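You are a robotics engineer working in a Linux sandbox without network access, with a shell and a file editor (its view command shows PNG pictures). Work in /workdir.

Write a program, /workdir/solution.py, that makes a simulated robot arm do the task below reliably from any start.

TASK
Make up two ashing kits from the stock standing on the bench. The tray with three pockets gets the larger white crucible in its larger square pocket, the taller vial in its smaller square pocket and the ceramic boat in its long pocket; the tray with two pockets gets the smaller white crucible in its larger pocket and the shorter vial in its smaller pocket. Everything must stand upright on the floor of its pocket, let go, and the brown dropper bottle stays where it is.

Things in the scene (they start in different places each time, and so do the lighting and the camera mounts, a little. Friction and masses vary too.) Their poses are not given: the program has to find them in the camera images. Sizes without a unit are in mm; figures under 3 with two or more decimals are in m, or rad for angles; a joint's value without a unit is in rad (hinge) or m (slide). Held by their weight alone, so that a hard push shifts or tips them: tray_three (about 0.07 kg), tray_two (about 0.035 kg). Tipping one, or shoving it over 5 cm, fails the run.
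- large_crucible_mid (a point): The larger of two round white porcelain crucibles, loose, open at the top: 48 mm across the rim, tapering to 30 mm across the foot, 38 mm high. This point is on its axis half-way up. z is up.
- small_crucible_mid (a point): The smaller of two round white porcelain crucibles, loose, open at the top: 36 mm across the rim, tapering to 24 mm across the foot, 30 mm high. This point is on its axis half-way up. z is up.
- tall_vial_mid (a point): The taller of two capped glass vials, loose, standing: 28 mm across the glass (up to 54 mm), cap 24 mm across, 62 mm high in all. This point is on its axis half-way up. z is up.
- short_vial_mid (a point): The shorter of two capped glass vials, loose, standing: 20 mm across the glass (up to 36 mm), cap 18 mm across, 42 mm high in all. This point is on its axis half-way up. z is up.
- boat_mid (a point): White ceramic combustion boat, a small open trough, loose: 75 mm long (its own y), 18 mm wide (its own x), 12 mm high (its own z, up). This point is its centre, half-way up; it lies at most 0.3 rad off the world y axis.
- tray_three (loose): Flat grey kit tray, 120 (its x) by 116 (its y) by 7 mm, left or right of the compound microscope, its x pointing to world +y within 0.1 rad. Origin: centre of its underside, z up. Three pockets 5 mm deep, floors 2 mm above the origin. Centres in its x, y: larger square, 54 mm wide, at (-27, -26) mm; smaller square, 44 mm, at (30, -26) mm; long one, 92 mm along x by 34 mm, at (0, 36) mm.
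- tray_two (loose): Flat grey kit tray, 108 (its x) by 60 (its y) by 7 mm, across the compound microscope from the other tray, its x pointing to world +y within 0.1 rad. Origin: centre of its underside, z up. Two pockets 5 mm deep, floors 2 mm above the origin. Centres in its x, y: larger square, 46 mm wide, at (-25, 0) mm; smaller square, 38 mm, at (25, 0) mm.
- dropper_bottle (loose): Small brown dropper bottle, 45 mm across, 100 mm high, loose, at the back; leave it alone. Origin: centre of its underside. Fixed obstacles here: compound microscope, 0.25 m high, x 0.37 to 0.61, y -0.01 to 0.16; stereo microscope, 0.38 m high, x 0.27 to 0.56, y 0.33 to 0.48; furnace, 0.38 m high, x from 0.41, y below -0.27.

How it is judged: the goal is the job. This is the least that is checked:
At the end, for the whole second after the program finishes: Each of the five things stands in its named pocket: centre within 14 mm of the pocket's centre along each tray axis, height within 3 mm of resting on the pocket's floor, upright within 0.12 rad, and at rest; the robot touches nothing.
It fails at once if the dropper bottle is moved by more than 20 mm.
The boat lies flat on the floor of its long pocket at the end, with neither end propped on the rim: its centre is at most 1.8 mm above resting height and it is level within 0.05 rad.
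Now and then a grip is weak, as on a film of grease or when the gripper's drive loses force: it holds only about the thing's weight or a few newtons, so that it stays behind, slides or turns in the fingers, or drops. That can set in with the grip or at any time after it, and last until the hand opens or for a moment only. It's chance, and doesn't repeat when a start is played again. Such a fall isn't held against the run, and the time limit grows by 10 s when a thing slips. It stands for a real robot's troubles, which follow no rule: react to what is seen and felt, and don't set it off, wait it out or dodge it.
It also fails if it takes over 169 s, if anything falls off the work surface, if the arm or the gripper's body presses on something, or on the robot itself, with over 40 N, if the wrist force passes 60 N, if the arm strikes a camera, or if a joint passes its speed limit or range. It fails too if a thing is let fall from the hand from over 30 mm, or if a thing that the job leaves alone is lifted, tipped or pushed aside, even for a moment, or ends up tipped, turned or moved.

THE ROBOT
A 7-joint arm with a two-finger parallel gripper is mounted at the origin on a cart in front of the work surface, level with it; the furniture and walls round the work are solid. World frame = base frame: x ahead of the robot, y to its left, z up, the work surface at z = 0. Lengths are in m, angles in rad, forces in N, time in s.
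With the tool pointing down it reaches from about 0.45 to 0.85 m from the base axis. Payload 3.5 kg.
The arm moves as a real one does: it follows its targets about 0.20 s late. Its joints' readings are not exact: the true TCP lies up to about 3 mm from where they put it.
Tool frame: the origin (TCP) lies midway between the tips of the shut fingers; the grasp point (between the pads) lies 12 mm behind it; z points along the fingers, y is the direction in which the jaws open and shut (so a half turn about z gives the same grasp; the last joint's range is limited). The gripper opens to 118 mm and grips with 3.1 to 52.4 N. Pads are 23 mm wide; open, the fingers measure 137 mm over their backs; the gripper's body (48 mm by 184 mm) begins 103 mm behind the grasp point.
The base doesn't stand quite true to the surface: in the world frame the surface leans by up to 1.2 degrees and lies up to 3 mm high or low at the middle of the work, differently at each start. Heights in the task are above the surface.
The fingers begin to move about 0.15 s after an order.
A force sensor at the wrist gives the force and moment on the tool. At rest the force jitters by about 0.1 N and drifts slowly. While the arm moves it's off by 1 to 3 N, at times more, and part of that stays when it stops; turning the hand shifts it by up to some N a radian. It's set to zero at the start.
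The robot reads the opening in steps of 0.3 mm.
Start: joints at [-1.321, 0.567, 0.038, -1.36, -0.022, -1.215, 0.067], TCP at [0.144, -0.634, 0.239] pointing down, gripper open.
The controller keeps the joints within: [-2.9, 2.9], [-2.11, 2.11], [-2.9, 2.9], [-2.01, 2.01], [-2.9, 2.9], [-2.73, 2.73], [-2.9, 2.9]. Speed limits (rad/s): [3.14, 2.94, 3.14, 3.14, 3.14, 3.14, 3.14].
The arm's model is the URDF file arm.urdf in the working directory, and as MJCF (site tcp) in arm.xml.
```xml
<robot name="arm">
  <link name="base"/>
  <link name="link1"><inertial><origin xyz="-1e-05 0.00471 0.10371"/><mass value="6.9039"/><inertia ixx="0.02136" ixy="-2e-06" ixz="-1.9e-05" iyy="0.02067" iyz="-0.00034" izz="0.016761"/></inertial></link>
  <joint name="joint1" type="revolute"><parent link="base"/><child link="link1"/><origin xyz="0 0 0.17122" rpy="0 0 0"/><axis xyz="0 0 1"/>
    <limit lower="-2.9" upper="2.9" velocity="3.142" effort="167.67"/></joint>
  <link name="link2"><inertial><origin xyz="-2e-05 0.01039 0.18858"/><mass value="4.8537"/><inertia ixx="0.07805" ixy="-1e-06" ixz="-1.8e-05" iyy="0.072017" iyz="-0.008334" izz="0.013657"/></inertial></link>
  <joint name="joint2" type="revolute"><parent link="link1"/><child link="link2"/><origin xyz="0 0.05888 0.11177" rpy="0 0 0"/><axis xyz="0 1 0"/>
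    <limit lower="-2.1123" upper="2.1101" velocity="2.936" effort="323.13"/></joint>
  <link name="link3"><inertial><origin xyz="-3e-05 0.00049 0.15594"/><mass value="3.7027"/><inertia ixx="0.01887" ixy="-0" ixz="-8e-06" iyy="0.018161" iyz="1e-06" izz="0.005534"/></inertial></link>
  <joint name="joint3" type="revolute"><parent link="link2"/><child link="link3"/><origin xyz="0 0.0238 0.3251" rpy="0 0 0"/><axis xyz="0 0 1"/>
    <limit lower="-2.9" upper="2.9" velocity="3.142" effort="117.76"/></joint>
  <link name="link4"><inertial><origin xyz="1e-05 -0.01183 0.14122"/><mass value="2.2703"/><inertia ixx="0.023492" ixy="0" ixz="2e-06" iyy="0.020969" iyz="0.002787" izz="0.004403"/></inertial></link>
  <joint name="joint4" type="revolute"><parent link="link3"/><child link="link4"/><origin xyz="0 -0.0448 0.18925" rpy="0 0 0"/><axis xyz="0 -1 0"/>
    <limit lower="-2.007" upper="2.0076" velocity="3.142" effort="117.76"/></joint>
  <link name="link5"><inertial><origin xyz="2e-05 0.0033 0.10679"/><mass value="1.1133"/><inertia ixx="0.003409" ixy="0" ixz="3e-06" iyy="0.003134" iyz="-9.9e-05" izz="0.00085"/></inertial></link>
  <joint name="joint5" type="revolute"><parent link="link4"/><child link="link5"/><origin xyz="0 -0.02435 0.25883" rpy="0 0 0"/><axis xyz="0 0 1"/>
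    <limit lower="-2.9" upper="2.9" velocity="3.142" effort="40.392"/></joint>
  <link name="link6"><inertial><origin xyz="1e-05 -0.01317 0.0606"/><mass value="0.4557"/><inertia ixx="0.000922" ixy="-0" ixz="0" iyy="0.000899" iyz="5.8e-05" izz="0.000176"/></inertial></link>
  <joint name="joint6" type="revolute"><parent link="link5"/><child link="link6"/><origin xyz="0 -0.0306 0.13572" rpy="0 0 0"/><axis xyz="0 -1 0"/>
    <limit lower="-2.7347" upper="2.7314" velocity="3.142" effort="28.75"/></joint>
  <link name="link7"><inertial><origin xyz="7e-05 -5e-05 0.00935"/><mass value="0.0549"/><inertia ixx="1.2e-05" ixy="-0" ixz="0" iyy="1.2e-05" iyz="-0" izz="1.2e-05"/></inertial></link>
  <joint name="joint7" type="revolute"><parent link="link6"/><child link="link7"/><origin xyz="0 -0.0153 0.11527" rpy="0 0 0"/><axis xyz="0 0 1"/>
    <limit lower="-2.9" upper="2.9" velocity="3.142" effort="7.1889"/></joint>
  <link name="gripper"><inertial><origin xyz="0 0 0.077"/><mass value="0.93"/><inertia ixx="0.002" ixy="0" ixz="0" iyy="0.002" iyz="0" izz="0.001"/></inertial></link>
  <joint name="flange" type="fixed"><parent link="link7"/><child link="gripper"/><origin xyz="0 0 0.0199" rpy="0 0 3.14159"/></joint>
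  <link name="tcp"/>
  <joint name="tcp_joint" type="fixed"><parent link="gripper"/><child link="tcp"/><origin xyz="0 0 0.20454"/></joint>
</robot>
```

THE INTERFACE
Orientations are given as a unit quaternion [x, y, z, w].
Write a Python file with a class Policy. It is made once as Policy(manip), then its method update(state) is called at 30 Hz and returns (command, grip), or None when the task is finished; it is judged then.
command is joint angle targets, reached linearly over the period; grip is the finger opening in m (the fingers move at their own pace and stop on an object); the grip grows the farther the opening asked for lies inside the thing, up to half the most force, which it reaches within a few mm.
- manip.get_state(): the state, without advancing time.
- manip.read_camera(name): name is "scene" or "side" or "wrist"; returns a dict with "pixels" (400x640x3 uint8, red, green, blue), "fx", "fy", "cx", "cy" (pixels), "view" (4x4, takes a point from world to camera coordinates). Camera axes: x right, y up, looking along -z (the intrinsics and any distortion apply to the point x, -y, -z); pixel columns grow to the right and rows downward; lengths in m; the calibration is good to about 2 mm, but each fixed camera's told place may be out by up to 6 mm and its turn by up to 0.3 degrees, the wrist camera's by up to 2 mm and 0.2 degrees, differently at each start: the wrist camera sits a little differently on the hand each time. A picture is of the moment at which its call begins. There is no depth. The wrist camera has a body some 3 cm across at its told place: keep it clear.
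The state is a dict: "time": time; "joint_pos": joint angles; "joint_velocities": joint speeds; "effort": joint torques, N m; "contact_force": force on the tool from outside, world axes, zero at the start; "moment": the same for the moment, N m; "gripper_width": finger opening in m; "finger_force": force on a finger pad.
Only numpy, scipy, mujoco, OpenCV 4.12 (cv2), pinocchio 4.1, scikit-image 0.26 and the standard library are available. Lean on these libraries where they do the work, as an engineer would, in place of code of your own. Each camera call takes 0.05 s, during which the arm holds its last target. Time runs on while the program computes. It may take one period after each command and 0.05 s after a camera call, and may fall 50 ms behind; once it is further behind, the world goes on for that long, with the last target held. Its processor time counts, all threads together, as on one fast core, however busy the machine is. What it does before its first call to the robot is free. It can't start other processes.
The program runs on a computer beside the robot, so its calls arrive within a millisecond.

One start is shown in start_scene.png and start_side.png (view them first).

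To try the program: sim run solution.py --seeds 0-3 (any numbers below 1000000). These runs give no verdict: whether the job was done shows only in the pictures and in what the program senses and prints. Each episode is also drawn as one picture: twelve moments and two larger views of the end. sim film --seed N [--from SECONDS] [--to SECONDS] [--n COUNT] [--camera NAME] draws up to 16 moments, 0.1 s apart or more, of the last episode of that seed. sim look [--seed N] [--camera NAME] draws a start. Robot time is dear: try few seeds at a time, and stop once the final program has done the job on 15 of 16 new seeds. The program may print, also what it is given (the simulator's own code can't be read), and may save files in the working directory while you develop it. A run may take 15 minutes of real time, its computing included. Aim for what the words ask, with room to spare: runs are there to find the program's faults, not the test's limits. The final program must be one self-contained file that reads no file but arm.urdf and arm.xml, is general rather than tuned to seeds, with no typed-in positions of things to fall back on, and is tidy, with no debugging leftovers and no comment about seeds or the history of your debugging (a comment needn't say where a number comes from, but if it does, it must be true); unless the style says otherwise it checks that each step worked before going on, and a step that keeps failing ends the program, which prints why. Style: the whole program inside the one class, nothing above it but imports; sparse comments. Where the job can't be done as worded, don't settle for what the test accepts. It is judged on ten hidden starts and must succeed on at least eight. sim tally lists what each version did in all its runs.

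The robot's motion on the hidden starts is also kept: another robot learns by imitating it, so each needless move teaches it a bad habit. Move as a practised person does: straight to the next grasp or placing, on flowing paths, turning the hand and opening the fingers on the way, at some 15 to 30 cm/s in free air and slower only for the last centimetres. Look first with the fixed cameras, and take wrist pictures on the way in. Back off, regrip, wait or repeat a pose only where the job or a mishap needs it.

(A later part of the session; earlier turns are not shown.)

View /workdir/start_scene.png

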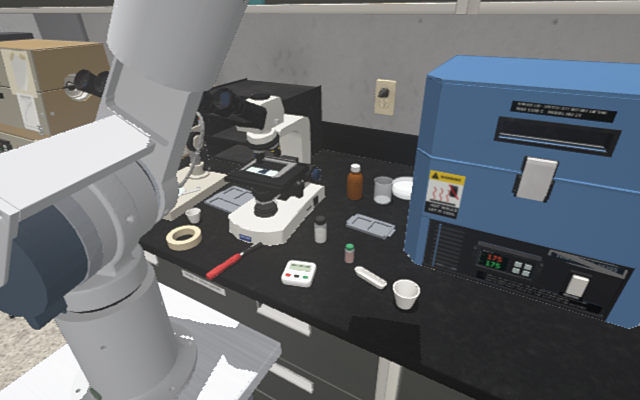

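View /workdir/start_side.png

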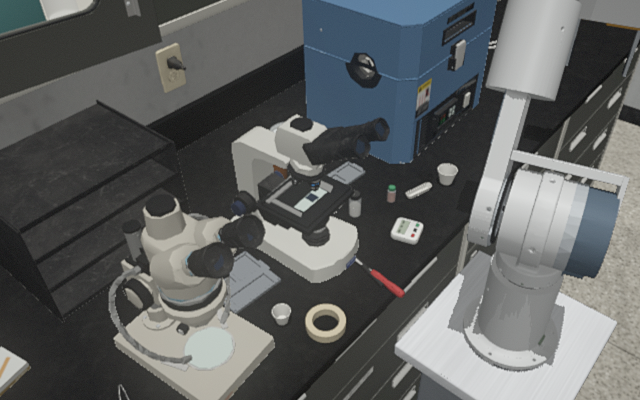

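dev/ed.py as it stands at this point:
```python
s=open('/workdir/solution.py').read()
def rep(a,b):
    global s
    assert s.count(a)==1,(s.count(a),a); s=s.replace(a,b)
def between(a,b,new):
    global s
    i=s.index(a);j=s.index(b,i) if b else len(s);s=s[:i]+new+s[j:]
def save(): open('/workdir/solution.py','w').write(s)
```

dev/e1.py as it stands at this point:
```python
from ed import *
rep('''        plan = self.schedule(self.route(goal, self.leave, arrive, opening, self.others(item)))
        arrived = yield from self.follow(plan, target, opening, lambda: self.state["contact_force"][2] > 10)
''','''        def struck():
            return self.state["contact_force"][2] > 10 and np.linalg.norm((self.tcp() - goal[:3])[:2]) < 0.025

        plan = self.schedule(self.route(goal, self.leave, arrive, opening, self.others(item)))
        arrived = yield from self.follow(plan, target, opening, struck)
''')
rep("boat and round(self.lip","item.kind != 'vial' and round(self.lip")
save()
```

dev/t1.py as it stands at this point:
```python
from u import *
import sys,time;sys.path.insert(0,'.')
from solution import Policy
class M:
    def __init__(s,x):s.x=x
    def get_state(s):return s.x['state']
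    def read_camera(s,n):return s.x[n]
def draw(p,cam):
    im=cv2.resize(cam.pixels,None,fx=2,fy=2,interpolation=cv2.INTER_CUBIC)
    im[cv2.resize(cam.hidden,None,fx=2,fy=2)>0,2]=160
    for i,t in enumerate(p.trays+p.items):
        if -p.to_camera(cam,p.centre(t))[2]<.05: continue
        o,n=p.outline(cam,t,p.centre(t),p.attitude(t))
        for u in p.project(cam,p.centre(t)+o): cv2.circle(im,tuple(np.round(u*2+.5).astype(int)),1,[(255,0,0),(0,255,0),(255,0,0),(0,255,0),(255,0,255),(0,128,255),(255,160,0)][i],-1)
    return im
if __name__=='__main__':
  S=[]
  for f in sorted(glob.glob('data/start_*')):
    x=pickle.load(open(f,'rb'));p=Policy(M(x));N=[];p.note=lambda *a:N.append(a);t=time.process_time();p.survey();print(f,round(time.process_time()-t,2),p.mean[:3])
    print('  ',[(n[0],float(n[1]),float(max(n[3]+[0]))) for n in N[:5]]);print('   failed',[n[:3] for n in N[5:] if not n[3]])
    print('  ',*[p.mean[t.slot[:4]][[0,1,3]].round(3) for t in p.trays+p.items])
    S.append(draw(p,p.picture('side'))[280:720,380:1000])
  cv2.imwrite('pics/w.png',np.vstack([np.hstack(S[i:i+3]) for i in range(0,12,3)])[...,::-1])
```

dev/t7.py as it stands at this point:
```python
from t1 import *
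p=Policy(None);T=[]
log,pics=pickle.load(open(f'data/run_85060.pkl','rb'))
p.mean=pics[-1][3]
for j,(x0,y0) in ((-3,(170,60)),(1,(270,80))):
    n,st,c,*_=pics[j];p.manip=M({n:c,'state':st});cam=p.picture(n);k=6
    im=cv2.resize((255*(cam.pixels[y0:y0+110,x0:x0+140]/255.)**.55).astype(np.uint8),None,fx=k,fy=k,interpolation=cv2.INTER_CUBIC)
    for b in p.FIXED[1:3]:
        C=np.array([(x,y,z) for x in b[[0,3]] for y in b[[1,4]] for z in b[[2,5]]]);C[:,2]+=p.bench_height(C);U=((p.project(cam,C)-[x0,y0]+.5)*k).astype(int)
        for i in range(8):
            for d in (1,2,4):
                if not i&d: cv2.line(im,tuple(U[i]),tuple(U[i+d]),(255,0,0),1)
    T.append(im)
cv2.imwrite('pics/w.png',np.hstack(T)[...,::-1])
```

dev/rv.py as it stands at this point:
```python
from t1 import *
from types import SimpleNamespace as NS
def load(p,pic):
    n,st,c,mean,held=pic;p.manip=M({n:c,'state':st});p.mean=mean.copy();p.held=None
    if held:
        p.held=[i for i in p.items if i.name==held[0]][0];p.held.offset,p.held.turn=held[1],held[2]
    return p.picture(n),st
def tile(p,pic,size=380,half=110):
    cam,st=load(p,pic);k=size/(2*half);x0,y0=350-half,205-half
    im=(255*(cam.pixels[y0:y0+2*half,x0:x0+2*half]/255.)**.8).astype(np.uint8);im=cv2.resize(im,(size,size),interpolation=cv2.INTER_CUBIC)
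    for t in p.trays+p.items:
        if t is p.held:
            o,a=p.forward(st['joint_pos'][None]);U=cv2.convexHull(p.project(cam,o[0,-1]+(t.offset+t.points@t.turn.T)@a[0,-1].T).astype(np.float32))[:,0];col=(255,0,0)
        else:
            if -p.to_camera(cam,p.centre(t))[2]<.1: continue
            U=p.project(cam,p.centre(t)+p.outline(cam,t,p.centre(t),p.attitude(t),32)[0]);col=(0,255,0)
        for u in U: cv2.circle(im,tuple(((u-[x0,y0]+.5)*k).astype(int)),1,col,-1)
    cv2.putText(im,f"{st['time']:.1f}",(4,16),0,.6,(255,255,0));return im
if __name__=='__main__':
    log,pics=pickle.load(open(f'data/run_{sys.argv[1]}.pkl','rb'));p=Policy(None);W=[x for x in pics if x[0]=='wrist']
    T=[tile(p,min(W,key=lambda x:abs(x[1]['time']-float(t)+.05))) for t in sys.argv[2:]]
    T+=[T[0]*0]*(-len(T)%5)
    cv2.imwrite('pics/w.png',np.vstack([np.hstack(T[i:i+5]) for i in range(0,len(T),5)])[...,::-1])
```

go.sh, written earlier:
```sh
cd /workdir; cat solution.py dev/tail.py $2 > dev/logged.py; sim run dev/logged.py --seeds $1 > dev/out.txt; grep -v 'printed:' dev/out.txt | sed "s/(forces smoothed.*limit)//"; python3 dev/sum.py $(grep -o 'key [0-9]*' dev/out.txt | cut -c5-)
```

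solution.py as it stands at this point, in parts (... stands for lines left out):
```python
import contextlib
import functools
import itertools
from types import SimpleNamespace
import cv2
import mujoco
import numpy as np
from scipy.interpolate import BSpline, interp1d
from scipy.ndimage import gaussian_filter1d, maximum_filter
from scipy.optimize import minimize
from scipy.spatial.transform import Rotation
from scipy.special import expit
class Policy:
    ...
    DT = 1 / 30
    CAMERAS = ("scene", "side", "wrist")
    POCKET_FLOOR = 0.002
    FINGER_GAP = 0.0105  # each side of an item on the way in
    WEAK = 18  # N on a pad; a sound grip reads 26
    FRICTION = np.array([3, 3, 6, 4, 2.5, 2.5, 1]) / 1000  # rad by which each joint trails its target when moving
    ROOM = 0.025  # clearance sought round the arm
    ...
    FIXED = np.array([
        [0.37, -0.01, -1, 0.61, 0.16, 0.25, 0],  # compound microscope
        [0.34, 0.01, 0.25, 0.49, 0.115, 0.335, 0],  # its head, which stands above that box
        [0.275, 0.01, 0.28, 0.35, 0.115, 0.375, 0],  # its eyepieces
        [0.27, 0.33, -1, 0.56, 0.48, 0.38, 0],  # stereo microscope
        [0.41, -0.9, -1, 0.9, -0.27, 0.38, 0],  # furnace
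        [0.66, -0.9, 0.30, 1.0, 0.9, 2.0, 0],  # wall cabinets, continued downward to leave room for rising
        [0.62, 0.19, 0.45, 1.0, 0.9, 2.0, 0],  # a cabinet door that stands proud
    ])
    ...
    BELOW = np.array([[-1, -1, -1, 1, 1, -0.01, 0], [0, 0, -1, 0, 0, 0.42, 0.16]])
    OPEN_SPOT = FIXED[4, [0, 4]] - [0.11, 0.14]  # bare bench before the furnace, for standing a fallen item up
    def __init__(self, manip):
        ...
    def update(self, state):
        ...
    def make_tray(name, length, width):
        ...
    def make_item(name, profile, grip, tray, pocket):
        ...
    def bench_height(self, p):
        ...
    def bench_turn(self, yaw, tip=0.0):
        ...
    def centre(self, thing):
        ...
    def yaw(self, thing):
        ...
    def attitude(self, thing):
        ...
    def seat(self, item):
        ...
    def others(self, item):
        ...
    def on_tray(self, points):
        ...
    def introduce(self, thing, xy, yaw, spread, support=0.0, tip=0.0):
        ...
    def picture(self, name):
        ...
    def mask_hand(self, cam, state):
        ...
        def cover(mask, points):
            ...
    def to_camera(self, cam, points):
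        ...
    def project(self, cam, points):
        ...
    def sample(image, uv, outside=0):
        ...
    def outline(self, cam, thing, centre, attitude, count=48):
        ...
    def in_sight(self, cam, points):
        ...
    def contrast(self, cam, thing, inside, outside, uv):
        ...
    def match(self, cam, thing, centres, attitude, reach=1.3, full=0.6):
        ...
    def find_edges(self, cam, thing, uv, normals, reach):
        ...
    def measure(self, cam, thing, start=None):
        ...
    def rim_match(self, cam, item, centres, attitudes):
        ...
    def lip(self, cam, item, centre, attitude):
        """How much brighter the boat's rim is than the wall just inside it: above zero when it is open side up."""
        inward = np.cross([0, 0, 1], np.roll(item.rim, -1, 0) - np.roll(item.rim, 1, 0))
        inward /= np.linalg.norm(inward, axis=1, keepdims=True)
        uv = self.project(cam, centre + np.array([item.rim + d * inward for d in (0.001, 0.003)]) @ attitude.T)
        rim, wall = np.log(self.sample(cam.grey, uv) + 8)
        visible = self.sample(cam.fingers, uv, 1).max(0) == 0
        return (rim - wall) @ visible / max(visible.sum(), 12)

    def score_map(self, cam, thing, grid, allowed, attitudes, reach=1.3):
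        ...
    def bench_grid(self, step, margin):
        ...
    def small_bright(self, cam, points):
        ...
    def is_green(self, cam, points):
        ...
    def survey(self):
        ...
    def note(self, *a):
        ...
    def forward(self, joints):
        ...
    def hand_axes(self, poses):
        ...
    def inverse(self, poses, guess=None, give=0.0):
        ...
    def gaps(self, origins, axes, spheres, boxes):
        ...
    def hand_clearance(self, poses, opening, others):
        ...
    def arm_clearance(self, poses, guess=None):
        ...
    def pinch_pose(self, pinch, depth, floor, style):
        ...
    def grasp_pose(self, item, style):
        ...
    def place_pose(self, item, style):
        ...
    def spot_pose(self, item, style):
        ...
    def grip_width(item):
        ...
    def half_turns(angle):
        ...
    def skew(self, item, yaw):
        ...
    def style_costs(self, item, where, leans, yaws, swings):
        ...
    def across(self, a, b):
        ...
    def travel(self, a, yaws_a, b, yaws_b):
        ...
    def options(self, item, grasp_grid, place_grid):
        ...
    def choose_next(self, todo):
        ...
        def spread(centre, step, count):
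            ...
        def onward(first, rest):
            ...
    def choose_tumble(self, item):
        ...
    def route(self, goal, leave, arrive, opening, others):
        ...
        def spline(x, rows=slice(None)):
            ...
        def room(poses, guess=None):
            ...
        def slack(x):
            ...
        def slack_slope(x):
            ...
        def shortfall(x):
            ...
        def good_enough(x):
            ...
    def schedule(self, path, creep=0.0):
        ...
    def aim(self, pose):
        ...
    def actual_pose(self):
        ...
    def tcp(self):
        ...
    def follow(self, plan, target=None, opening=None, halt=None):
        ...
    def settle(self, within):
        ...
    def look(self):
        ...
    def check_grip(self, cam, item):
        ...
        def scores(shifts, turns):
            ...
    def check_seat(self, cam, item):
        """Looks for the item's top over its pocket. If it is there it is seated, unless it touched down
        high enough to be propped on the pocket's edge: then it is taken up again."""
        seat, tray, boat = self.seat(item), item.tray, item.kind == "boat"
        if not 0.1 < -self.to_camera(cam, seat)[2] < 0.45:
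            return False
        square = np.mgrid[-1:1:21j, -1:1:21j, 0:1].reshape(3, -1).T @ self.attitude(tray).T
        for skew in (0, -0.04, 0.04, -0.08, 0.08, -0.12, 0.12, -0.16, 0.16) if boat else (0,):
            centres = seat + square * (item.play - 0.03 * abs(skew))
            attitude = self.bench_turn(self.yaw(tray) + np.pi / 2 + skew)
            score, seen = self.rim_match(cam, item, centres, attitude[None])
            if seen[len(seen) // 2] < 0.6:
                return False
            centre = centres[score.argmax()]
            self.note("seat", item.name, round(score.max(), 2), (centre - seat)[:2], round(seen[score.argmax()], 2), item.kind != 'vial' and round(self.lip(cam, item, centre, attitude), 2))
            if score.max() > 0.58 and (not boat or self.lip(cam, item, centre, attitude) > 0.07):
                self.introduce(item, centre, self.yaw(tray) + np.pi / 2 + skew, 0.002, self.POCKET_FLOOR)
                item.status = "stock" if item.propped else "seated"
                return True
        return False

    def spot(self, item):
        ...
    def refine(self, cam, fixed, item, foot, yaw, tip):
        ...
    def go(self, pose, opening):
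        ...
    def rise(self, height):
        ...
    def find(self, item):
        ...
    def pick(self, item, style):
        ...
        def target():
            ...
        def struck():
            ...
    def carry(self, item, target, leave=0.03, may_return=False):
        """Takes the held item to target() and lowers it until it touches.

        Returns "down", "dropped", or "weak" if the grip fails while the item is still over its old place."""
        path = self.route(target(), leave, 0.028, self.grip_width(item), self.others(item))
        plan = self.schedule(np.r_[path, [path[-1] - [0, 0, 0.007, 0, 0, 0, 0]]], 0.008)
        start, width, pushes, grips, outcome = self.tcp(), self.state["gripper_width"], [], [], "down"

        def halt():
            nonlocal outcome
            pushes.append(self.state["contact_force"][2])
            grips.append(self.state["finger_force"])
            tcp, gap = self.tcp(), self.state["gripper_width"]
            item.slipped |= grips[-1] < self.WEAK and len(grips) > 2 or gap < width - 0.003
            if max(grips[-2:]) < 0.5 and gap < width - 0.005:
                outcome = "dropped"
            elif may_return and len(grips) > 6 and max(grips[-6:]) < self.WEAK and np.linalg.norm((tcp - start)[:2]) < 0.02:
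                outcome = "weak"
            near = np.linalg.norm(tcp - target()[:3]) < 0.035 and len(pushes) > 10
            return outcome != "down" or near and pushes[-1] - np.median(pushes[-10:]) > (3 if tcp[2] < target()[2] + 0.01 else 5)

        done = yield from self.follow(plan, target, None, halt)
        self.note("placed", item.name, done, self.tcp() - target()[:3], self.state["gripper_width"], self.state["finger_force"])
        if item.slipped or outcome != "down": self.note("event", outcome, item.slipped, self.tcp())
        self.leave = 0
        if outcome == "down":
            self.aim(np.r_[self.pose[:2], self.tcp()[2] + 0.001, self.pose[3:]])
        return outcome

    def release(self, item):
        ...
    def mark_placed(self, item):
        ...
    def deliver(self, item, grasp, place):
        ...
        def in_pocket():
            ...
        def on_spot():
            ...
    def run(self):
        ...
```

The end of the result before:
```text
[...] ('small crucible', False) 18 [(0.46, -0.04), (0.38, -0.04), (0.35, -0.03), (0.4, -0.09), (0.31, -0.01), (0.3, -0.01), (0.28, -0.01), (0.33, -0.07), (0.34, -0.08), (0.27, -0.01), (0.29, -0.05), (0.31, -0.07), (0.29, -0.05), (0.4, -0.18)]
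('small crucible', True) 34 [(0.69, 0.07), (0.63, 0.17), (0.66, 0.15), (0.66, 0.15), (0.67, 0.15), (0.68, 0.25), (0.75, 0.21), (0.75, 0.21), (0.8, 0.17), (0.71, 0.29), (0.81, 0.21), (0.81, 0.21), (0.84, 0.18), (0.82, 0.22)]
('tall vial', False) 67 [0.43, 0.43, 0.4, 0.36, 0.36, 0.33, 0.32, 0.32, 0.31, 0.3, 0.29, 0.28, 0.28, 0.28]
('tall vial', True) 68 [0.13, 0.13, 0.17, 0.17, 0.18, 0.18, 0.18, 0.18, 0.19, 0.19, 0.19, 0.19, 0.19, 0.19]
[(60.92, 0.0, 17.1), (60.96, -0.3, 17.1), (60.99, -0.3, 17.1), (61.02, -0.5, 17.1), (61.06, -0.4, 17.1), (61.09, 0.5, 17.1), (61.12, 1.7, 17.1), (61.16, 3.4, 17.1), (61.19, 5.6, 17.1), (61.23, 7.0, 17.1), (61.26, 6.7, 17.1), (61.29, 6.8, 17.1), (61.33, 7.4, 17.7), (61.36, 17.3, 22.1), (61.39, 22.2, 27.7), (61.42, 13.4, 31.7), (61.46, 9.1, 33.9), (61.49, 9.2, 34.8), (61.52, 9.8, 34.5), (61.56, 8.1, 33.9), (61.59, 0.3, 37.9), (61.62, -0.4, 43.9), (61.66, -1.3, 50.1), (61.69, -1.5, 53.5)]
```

```bash
cd /workdir && export OMP_NUM_THREADS=1; cat > dev/e1.py <<'E'
from ed import *
rep('''            self.aim(np.r_[self.pose[:2], self.tcp()[2] + 0.001, self.pose[3:]])
''','''            # Eases the press, and keeps fingertips that hold the boat low from catching on the pocket's edge.
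            height = self.tcp()[2]
            height += 0.001 + np.clip(target()[2] - height, 0, 0.003) * (item.kind == "boat")
            self.aim(np.r_[self.pose[:2], height, self.pose[3:]])
''')
between('''            centre = centres[score.argmax()]
            self.note("seat"''','''                self.introduce(item, centre, self.yaw(tray) + np.pi / 2 + skew''','''            centre, score = centres[score.argmax()], score.max()
            lip = 0.08 if item.kind == "vial" else self.lip(cam, item, centre, attitude)
            self.note("seat", item.name, round(score, 2), (centre - seat)[:2], round(lip, 2))
            if lip > 0.05 and score + min(lip, 0.2) > 0.66:
''')
rep("How much brighter the boat's rim is than the wall just inside it: above zero when it is open side up.","How much brighter the rim is than the wall just inside it: above zero for a vessel that is open side up.")
save()
E
python3 dev/e1.py; rm -f data/run_1.pkl; time bash dev/go.sh 12-15
```

```text
seed 12: ran (50.92 s, 1.53 s of it while the program computed)
  peaks : {'wrist_N': 13.67, 'joint_speed': 0.54}
    key 3561
seed 13: ran (31.93 s, 0.75 s of it while the program computed)
  peaks : {'wrist_N': 11.73, 'joint_speed': 0.55}
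    key 29600
seed 14: stopped at 37.93 s: the arm or the gripper's body pressed on something with over 40 N (arm wrist1 on wall_cab_2_c10) (37.93 s, 1.28 s of it while the program computed)
  peaks : {'wrist_N': 13.45, 'joint_speed': 0.54}
seed 15: ran (32.63 s, 1.22 s of it while the program computed)
  peaks : {'wrist_N': 13.25, 'joint_speed': 0.53}
    key 97925
seed 12 drawn, picture: /workdir/pics/film_39_12.png
seed 13 drawn, picture: /workdir/pics/film_39_13.png
seed 14 drawn, picture: /workdir/pics/film_39_14.png
seed 15 drawn, picture: /workdir/pics/film_39_15.png
4 run
== 3561
  3.77 placed tall vial False [-0.171  -0.5996  0.0013] | F 2 pickF 3 minff 0.8 dw 0.0 
  3.77 event weak True [ 0.3447 -0.3198  0.0324]
  4.65 placed tall vial False [0.0006 0.0005 0.0355] | F 1 pickF 3 minff 0.3 dw 5.0 0.91/0.93
  4.65 event dropped True [ 0.3461 -0.3195  0.0671]
  5.98 event found tall vial 0.837 [ 0.347 -0.319  0.035] 0.0 0.0 0
  5.98 event found tall vial 0.589 [ 0.511 -0.135  0.023] 1.481 0.005 1.571
  5.98 event found tall vial 0.485 [ 0.511 -0.135  0.023] 4.607 0.005 1.571
  5.98 event found tall vial 0.34 [ 0.297 -0.087  0.015] 0.299 0.0 1.571
 12.31 placed tall vial False [0.0002 0.0001 0.0001] | F 12 pickF 5 minff 26.2 dw 0.0 0.95/0.95 0.86/0.89 0.82/0.85 0.86/0.87 0.91/0.95 0.89/0.89 0.95/0.95 0.94/0.94
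 19.76 placed short vial False [-0.     -0.0002 -0.0019] | F 14 pickF 5 minff 26.2 dw 0.0 0.84/0.84 0.82/0.83 0.83/0.83 0.82/0.84 0.85/0.85 0.85/0.85 0.92/0.92 0.92/0.92
 22.48 placed small crucible False [-0.1254  0.005   0.0079] | F 2 pickF 2 minff 7.6 dw 0.0 
 22.48 event weak True [ 0.4015 -0.1708  0.0314]
 26.16 placed small crucible True [-0.0001 -0.     -0.007 ] | F 2 pickF 2 minff 7.6 dw 0.0 1.0/1.0
 26.16 event down True [ 0.4063 -0.1694  0.0116]
 27.95 event found small crucible 0.986 [ 0.406 -0.168  0.018] 0.0 0.0 0
 27.95 event found small crucible 0.439 [ 0.403 -0.167  0.018] -0.195 0.0 1.373
 27.95 event found small crucible 0.43 [ 0.511 -0.136  0.024] 0.0 0.005 0
 27.95 event found small crucible 0.412 [ 0.512 -0.137  0.024] 1.287 0.005 1.373
 31.69 placed small crucible False [-0.     -0.0001 -0.    ] | F 12 pickF 1 minff 26.2 dw 0.0 1.0/1.0 1.0/1.0
 35.23 event skew 0.04 0.0 1.0
 35.68 event skew 0.02 0.001 0.91
 36.10 event skew -0.02 -0.001 0.95
 39.12 placed boat False [0.0001 0.0002 0.0006] | F 14 pickF 3 minff 25.7 dw 0.0 1.0/1.0 0.91/0.91 0.95/0.95 1.0/1.0 0.95/0.95 0.83/0.83 0.59/0.67 0.97/0.97
 48.22 placed large crucible False [ 0.0005 -0.0005  0.0009] | F 13 pickF 3 minff 26.2 dw 0.0 0.99/0.99 1.0/1.0 0.91/0.91 0.77/0.77 0.65/0.65 0.41/0.41 0.85/0.85 0.96/0.96
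   seats tall vial: n1 first0.98 min0.98 [0. 0.] short vial: n1 first0.88 min0.88 [0. 0.] small crucible: n2 first0.28 min0.28 [ 1.  -1.2] boat: n1 first0.9 min0.9 [0. 0.] large crucible: n1 first0.84 min0.84 [-0.1 -1.2]
== 29600
  7.01 placed large crucible False [ 0.0001 -0.0002 -0.0015] | F 12 pickF 4 minff 26.2 dw 0.0 1.0/1.0 1.0/1.0 1.0/1.0 0.9/0.91 0.92/0.94 0.91/0.91
 11.49 placed boat False [-0.     -0.0001 -0.0001] | F 13 pickF 3 minff 26.2 dw 0.0 1.0/1.0 0.97/0.97
 16.41 placed tall vial False [-0.0004 -0.0002  0.0007] | F 12 pickF 3 minff 26.2 dw 0.0 0.47/0.63 0.52/0.65 0.5/0.69 0.75/0.85
 24.75 placed short vial False [-0.      0.     -0.0026] | F 10 pickF 6 minff 26.2 dw 0.0 0.89/0.89 0.88/0.88 0.86/0.89 0.88/0.89 0.88/0.89 0.86/0.88 0.82/0.87 0.83/0.87
 29.27 placed small crucible False [-0.     -0.0001  0.0004] | F 9 pickF 4 minff 26.2 dw 0.0 1.0/1.0 1.0/1.0 0.98/0.99
   seats large crucible: n1 first0.82 min0.82 [0. 0.] boat: n1 first0.92 min0.92 [0. 0.] tall vial: n1 first1.0 min1.0 [0.  1.6] short vial: n1 first0.74 min0.74 [-0.9  0.9] small crucible: n1 first0.68 min0.68 [ 0.  -1.1]
== 97925
  8.32 placed small crucible False [ 0.0002 -0.      0.0006] | F 12 pickF 6 minff 26.2 dw 0.0 0.98/0.98 0.94/0.94 0.99/0.99 0.89/0.89 0.76/0.76 0.89/0.89 0.36/0.36 0.62/0.66
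 12.93 placed short vial False [0.     0.0001 0.0006] | F 12 pickF 5 minff 26.2 dw 0.0 0.82/0.91 0.83/0.92 0.78/0.89
 20.07 placed tall vial False [ 0.0006 -0.      0.0021] | F 14 pickF 6 minff 1.4 dw 0.3 0.8/0.82 0.9/0.95 0.89/0.94
 20.07 event down True [ 0.5699 -0.122   0.031 ]
 24.38 event skew 0.02 0.001 0.74
 25.25 placed boat False [-0.     -0.0001  0.0002] | F 14 pickF 4 minff 26.2 dw 0.0 0.99/0.99 0.75/0.75
 29.93 placed large crucible False [ 0.0002 -0.0002  0.001 ] | F 11 pickF 5 minff 26.2 dw 0.0 1.0/1.0 1.0/1.0 0.78/0.78
   seats small crucible: n1 first0.58 min0.58 [-1.2 -2.2] short vial: n1 first0.8 min0.8 [-0.9  0. ] tall vial: n1 first0.97 min0.97 [0.9 0.7] boat: n19 first0.35 min0.23 [ 0.4 -4.1] large crucible: n1 first0.82 min0.82 [-1.2  0.1]

real	2m31.583s
user	0m0.218s
sys	0m0.188s
```

```bash
cd /workdir && ls -lt data | head -8; f=$(ls -t data/*.txt | grep -v -E '3561|29600|97925' | head -1); echo $f; grep -E 'event|placed|style|route' $f | cut -c1-170; sim film --seed 14 --from 36.4 --to 37.93 --n 6 --camera side
```

View /workdir/pics/film_39_14.png

```text
total 576944
-rw-r--r-- 1 agent agent     8602 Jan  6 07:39 run_3561.txt
-rw-r--r-- 1 agent agent 55300058 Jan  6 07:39 run_3561.pkl
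-rw-r--r-- 1 agent agent     5549 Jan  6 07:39 run_97925.txt
-rw-r--r-- 1 agent agent 35043024 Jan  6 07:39 run_97925.pkl
-rw-r--r-- 1 agent agent     5798 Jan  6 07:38 run_49635.txt
-rw-r--r-- 1 agent agent     5377 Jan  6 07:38 run_29600.txt
-rw-r--r-- 1 agent agent 36577116 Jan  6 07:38 run_29600.pkl
data/run_49635.txt
  0.54 style large crucible [ 0.3942 -0.217   0.     -0.87  ] [ 1.5708 -0.152   0.     -0.49  ] 18.0
  0.54 route 0 0.238 -0.002 [0.0295 0.017  0.0546] [0.1529 0.017 ]
  3.44 route 0.42 0.413 0.004 [0.0172 0.0199 0.0247] [0.0199 0.0174]
  8.18 placed large crucible False [ 0.0001 -0.0001 -0.0002] 0.045717 26.19996850759094
  8.34 style boat [ 1.5548 -0.217   0.     -0.49  ] [ 1.6498 -0.195   0.     -0.49  ] 16.8
  8.45 route 0.42 0.386 0.003 [0.0143 0.033  0.0328] [0.0172 0.0143]
 12.60 route 0.42 0.413 0.001 [0.0143 0.0274 0.0339] [0.0143 0.0218]
 14.50 event skew 0.02 0.001 0.8
 17.10 placed boat False [ 0.0001 -0.     -0.0007] 0.017105000000000002 26.194495685049333
 17.27 style short vial [ 2.1191 -0.195   0.     -0.95  ] [ 0.16  -0.195  0.    -0.49 ] 7.7
 17.32 route 0 0.085 0.001 [0.0236 0.026  0.0465] [0.0236 0.026 ]
 19.57 route 0.42 0.393 0.001 [0.0235 0.0265 0.0388] [0.0267 0.0319]
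 24.00 placed short vial False [ 0.     -0.0001 -0.0003] 0.018971000000000002 26.216322881555243
 24.17 style small crucible [-0.16   0.044  0.    -0.57 ] [ 1.0966  0.044   0.     -0.28  ] 10.7
 24.26 route 0 0.095 0.0 [0.014  0.0164 0.0246] [0.0324 0.014 ]
 26.88 route 0 0.095 0.001 [0.0139 0.0161 0.0247] [0.0139 0.027 ]
 29.58 placed small crucible False [-0.     -0.0001 -0.    ] 0.033588 26.199955213901376
 29.75 style tall vial [ 1.3366 -0.238   0.     -0.57  ] [ 2.045 -0.281  0.    -0.81 ] 12.7
 29.75 route 0 0.106 -0.002 [0.0269 0.0266 0.0498] [0.027  0.0266]
 32.22 route 0.33 0.342 0.006 [0.0164 0.0105 0.0412] [0.0209 0.0164]
picture: /workdir/pics/part_5_14.png
```

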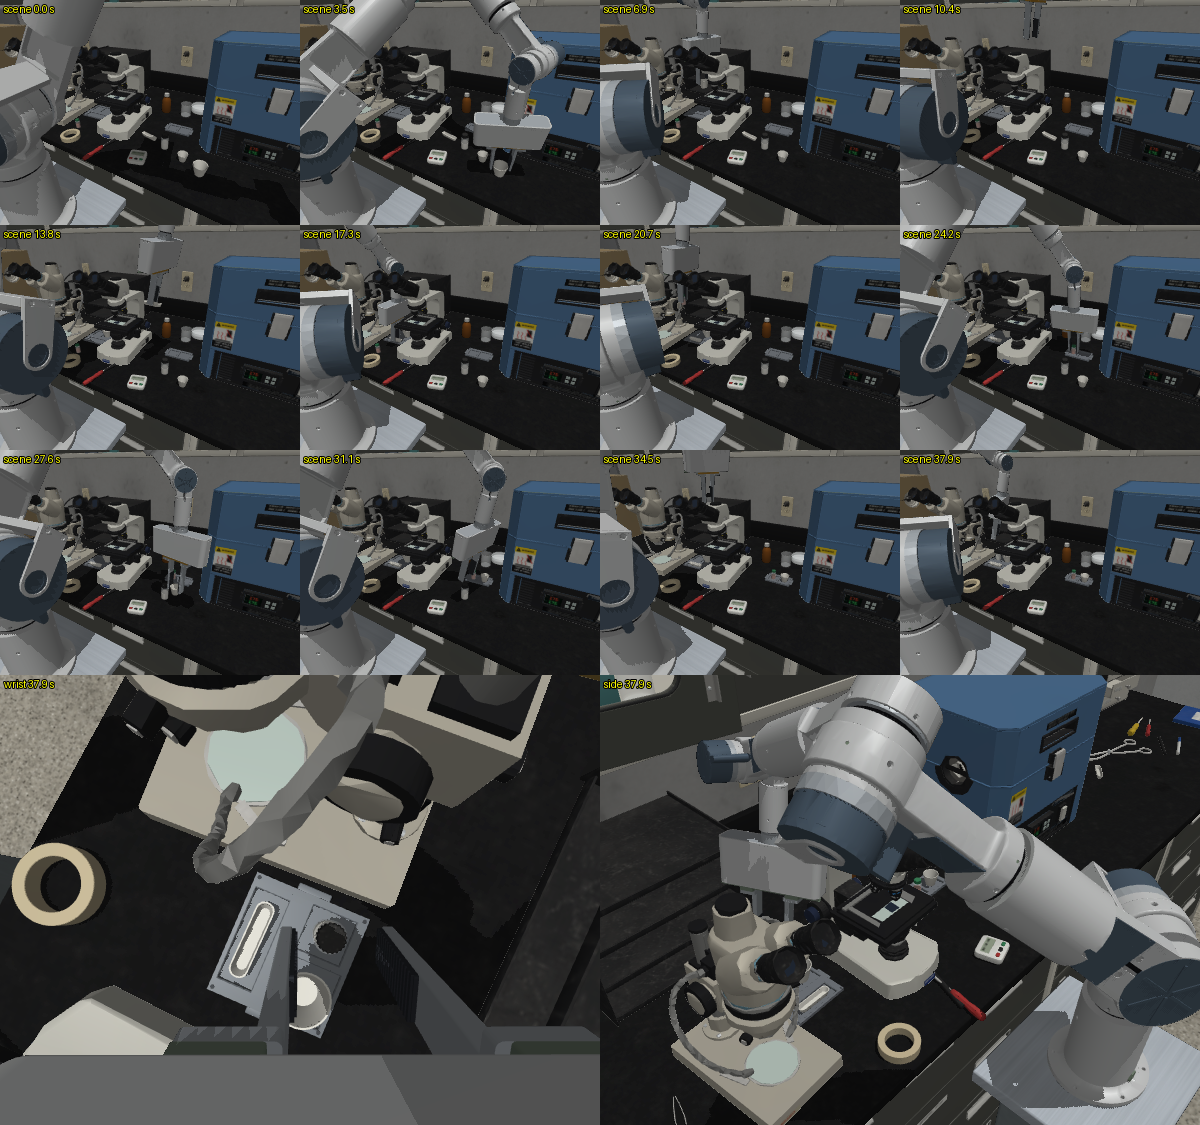

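```bash
cd /workdir && export OMP_NUM_THREADS=1; cat > dev/t13.py <<'E'
from t1 import *
np.set_printoptions(precision=3,suppress=True)
p=Policy(None)
for z in (0.03,0.08,0.11,0.125):
  for x,y in ((.515,.28),):
    P=np.array([[x,y,z,2.045,-.281,0,-.81]]);q,o,a=p.inverse(P);H=o[0,5]+p.hub[:,:3]@a[0,5].T
    print(z,o[0,5],H.max(0),[p.gaps(o[:,5],a[:,5],p.hub,b[None])[0].round(3) for b in p.FIXED[5:]],p.gaps(o[:,4],a[:,4],p.forearm,p.FIXED[5:]))
# closest passes in earlier clean runs
for f in sorted(glob.glob('data/run_*.pkl')):
    log,_=pickle.load(open(f,'rb'));Q=np.array([l[0]['joint_pos'] for l in log]);o,a=p.forward(Q);g=p.gaps(o[:,5],a[:,5],p.hub,p.FIXED[6:]);i=g.argmin();H=o[i,5]+p.hub[:,:3]@a[i,5].T
    print(f,g.min().round(3),round(log[i][0]['time'],1),round(log[-1][0]['time'],1),H.max(0))
E
python3 dev/t13.py
```

View /workdir/pics/part_5_14.png

```text
0.03 [0.564 0.21  0.359] [0.625 0.305 0.402] [np.float64(0.028), np.float64(0.047)] [0.07]
0.08 [0.563 0.21  0.409] [0.618 0.307 0.454] [np.float64(0.035), np.float64(0.005)] [0.056]
0.11 [0.562 0.211 0.44 ] [0.614 0.307 0.485] [np.float64(0.039), np.float64(-0.001)] [0.059]
0.125 [0.562 0.211 0.455] [0.612 0.308 0.5  ] [np.float64(0.041), np.float64(0.001)] [0.06]
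data/run_29600.pkl 0.038 23.4 30.4 [0.576 0.28  0.467]
data/run_3561.pkl 0.038 13.0 49.4 [0.577 0.292 0.462]
data/run_55990.pkl 0.044 31.2 75.4 [0.573 0.283 0.46 ]
data/run_64822.pkl 0.041 30.1 32.1 [0.572 0.269 0.475]
data/run_68458.pkl 0.028 39.6 40.0 [0.586 0.284 0.474]
data/run_80142.pkl 0.04 46.0 55.6 [0.575 0.289 0.467]
data/run_83028.pkl 0.024 31.2 31.5 [0.59  0.3   0.474]
data/run_84723.pkl 0.046 32.9 35.3 [0.568 0.287 0.471]
data/run_85060.pkl 0.054 23.7 49.4 [0.565 0.283 0.454]
data/run_92035.pkl 0.038 53.8 56.2 [0.577 0.287 0.467]
data/run_97925.pkl 0.054 13.8 31.1 [0.562 0.288 0.461]
```

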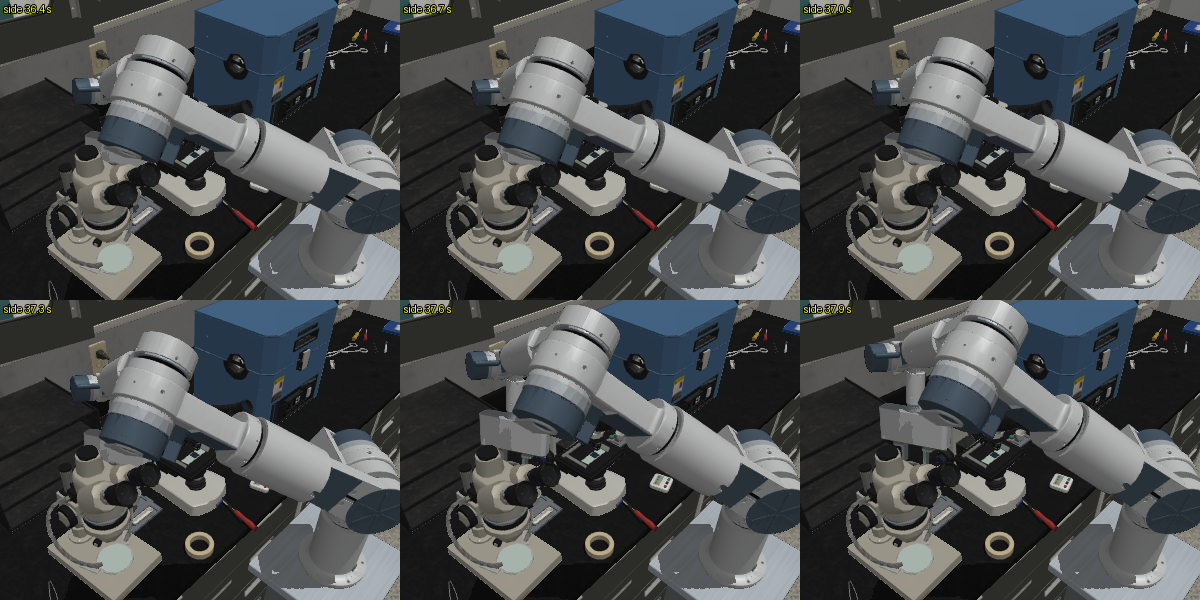

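```bash
cd /workdir && export OMP_NUM_THREADS=1; grep -E 'seat|look' data/run_49635.txt | tail -3; cat > dev/t7.py <<'E'
from t1 import *
p=Policy(None);T=[]
log,pics=pickle.load(open(f'data/run_3561.pkl','rb'))
p.mean=pics[-1][3]
x0=y0=0
n,st,c,*_=pics[1];p.manip=M({n:c,'state':st});cam=p.picture(n);k=5;print(cam.eye)
im=cv2.resize((255*(cam.pixels[:200,:340]/255.)**.55).astype(np.uint8),None,fx=k,fy=k,interpolation=cv2.INTER_CUBIC)
def seg(a,b,col):cv2.line(im,*[tuple(((p.project(cam,np.array(x))+.5)*k).astype(int)) for x in (a,b)],col,1)
seg((.62,.19,.45),(.62,.6,.45),(255,0,0));seg((.62,.19,.45),(.62,.19,.6),(255,0,0));seg((.62,.19,.45),(.8,.19,.45),(255,0,0))
seg((.67,-.3,.47),(.67,.6,.47),(0,255,0));seg((.62,.19,.5),(.62,.6,.5),(255,255,0))
cv2.circle(im,tuple(((p.project(cam,np.array([.61,.3,.505]))+.5)*k).astype(int)),6,(0,255,255),2)
cv2.imwrite('pics/w.png',im[...,::-1])
E
python3 dev/t7.py
```

View /workdir/pics/w.png

```text
 32.93 look ['tray_two']
 33.35 look []
 33.77 look []
[-0.1979  0.706   0.8976]
```

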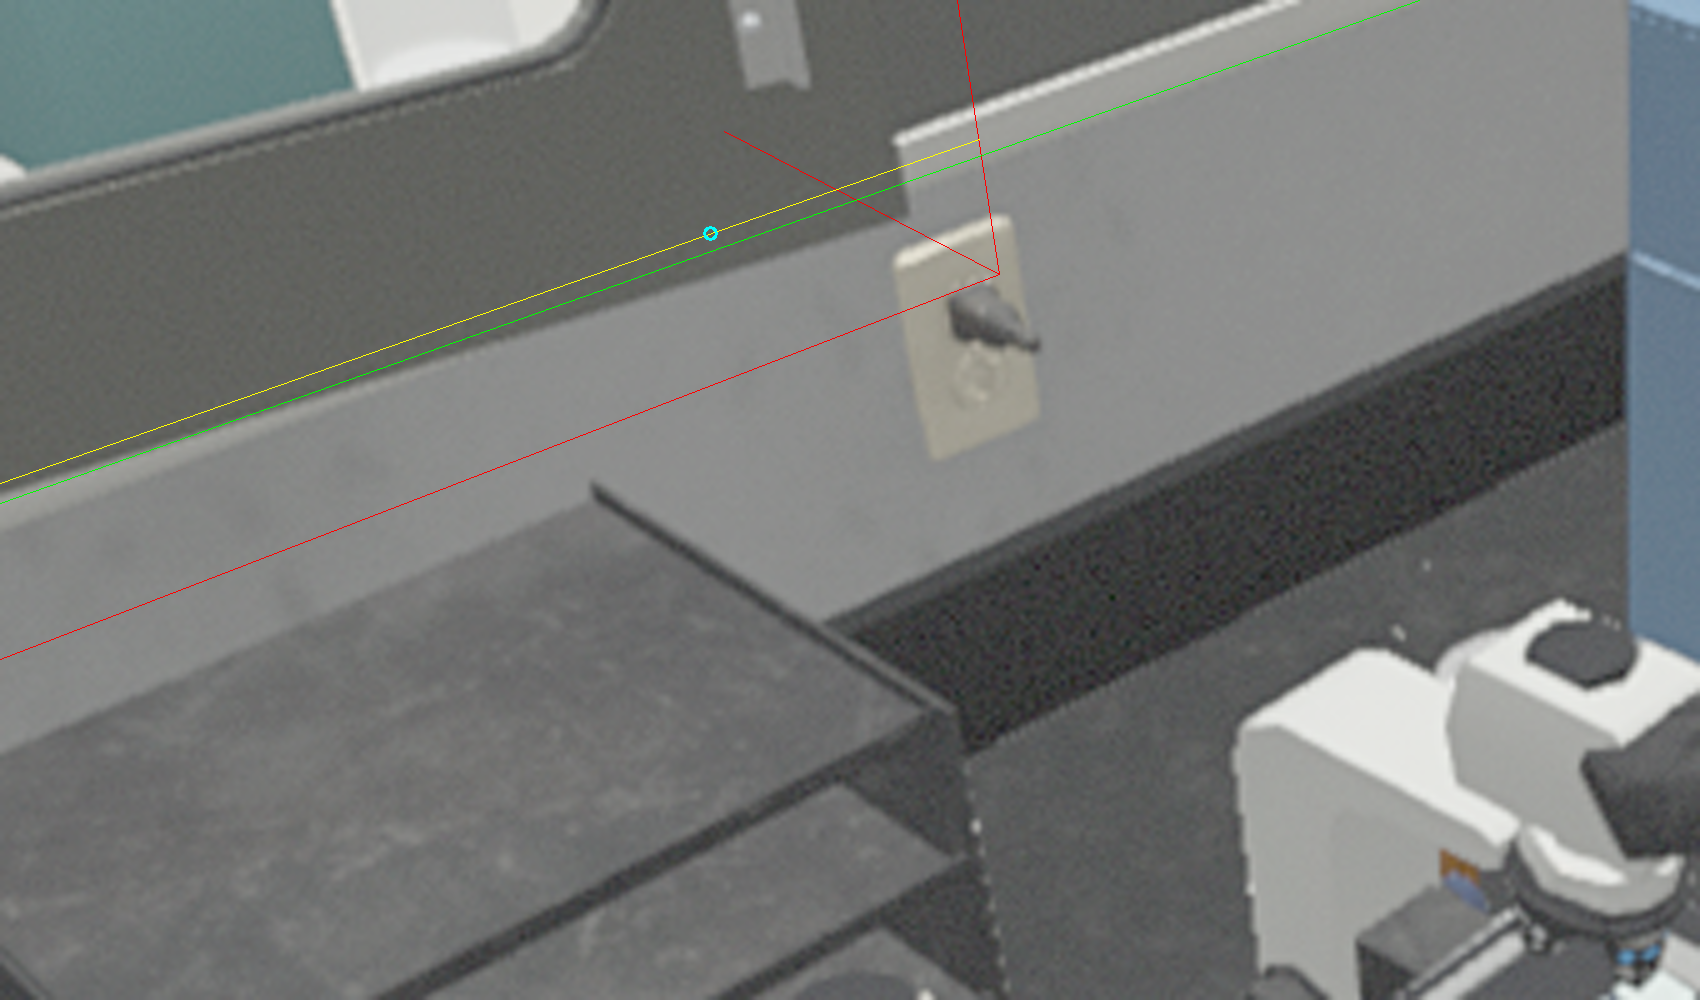

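```bash
cd /workdir && export OMP_NUM_THREADS=1; cat > dev/cab.py <<'E'

Logged = Policy
class Policy(Logged):
    def run(s):
        s.joints, s.opening, s.leave = s.state["joint_pos"].copy(), 0.118, 0
        s.survey(); s.pose = s.actual_pose()
        for g in ([.42,-.25,.52,0,-.5,0,0],[.45,0,.62,0,-.5,0,0],[.45,.25,.62,0,-.5,0,0],[.45,.25,.46,0,-.55,0,0],[.45,0,.46,0,-.55,0,0]):
            P = np.linspace(s.pose, g, 12)
            if s.pose[2] < .3: P = np.r_[np.linspace(s.pose, s.pose + [0,0,.25,0,0,0,0], 4), np.linspace(s.pose + [0,0,.25,0,0,0,0], g, 12)[1:]]
            c = min(s.hand_clearance(P, .118, []).min(), *[x.min() for x in s.arm_clearance(P)[1:]]); print(g, c)
            if c < .02: continue
            yield from s.follow(s.schedule(P))
            for _ in range(10): yield
            s.look()
E
cat solution.py dev/tail.py dev/cab.py > dev/logged.py; sim run dev/logged.py --seeds 14; cat > dev/t7.py <<'E'
from rv import *
p=Policy(None);log,pics=pickle.load(open(f'data/run_49635.pkl','rb'));T=[]
for pic in [x for x in pics if x[0]=='wrist'][:-1]:
    cam,st=load(p,pic);T.append((255*(cam.pixels/255.)**.6).astype(np.uint8));print(cam.eye)
T+=[T[0]*0]*(-len(T)%3)
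cv2.imwrite('pics/w.png',np.vstack([np.hstack(T[i:i+3]) for i in range(0,len(T),3)])[...,::-1])
E
python3 dev/t7.py
```

View /workdir/pics/w.png

```text
seed 14: ran (13.38 s, 0.32 s of it while the program computed)
  peaks (forces smoothed over 0.04 s; joint_speed as a share of its limit): {'wrist_N': 1.69, 'joint_speed': 0.35}
  printed:
    [0.42, -0.25, 0.52, 0, -0.5, 0, 0] 0.13412446264784808
    [0.45, 0, 0.62, 0, -0.5, 0, 0] 0.1357085007078291
    [0.45, 0.25, 0.62, 0, -0.5, 0, 0] 0.1582995756164278
    [0.45, 0.25, 0.46, 0, -0.55, 0, 0] 0.07830896820211881
    [0.45, 0, 0.46, 0, -0.55, 0, 0] 0.07827880537564037
    key 49635
seed 14 drawn, picture: /workdir/pics/film_40_14.png
1 run
[ 0.3912 -0.2299  0.7149]
[0.4213 0.0202 0.8147]
[0.4214 0.2702 0.8149]
[0.4117 0.2706 0.6532]
[0.4109 0.0207 0.6529]
```

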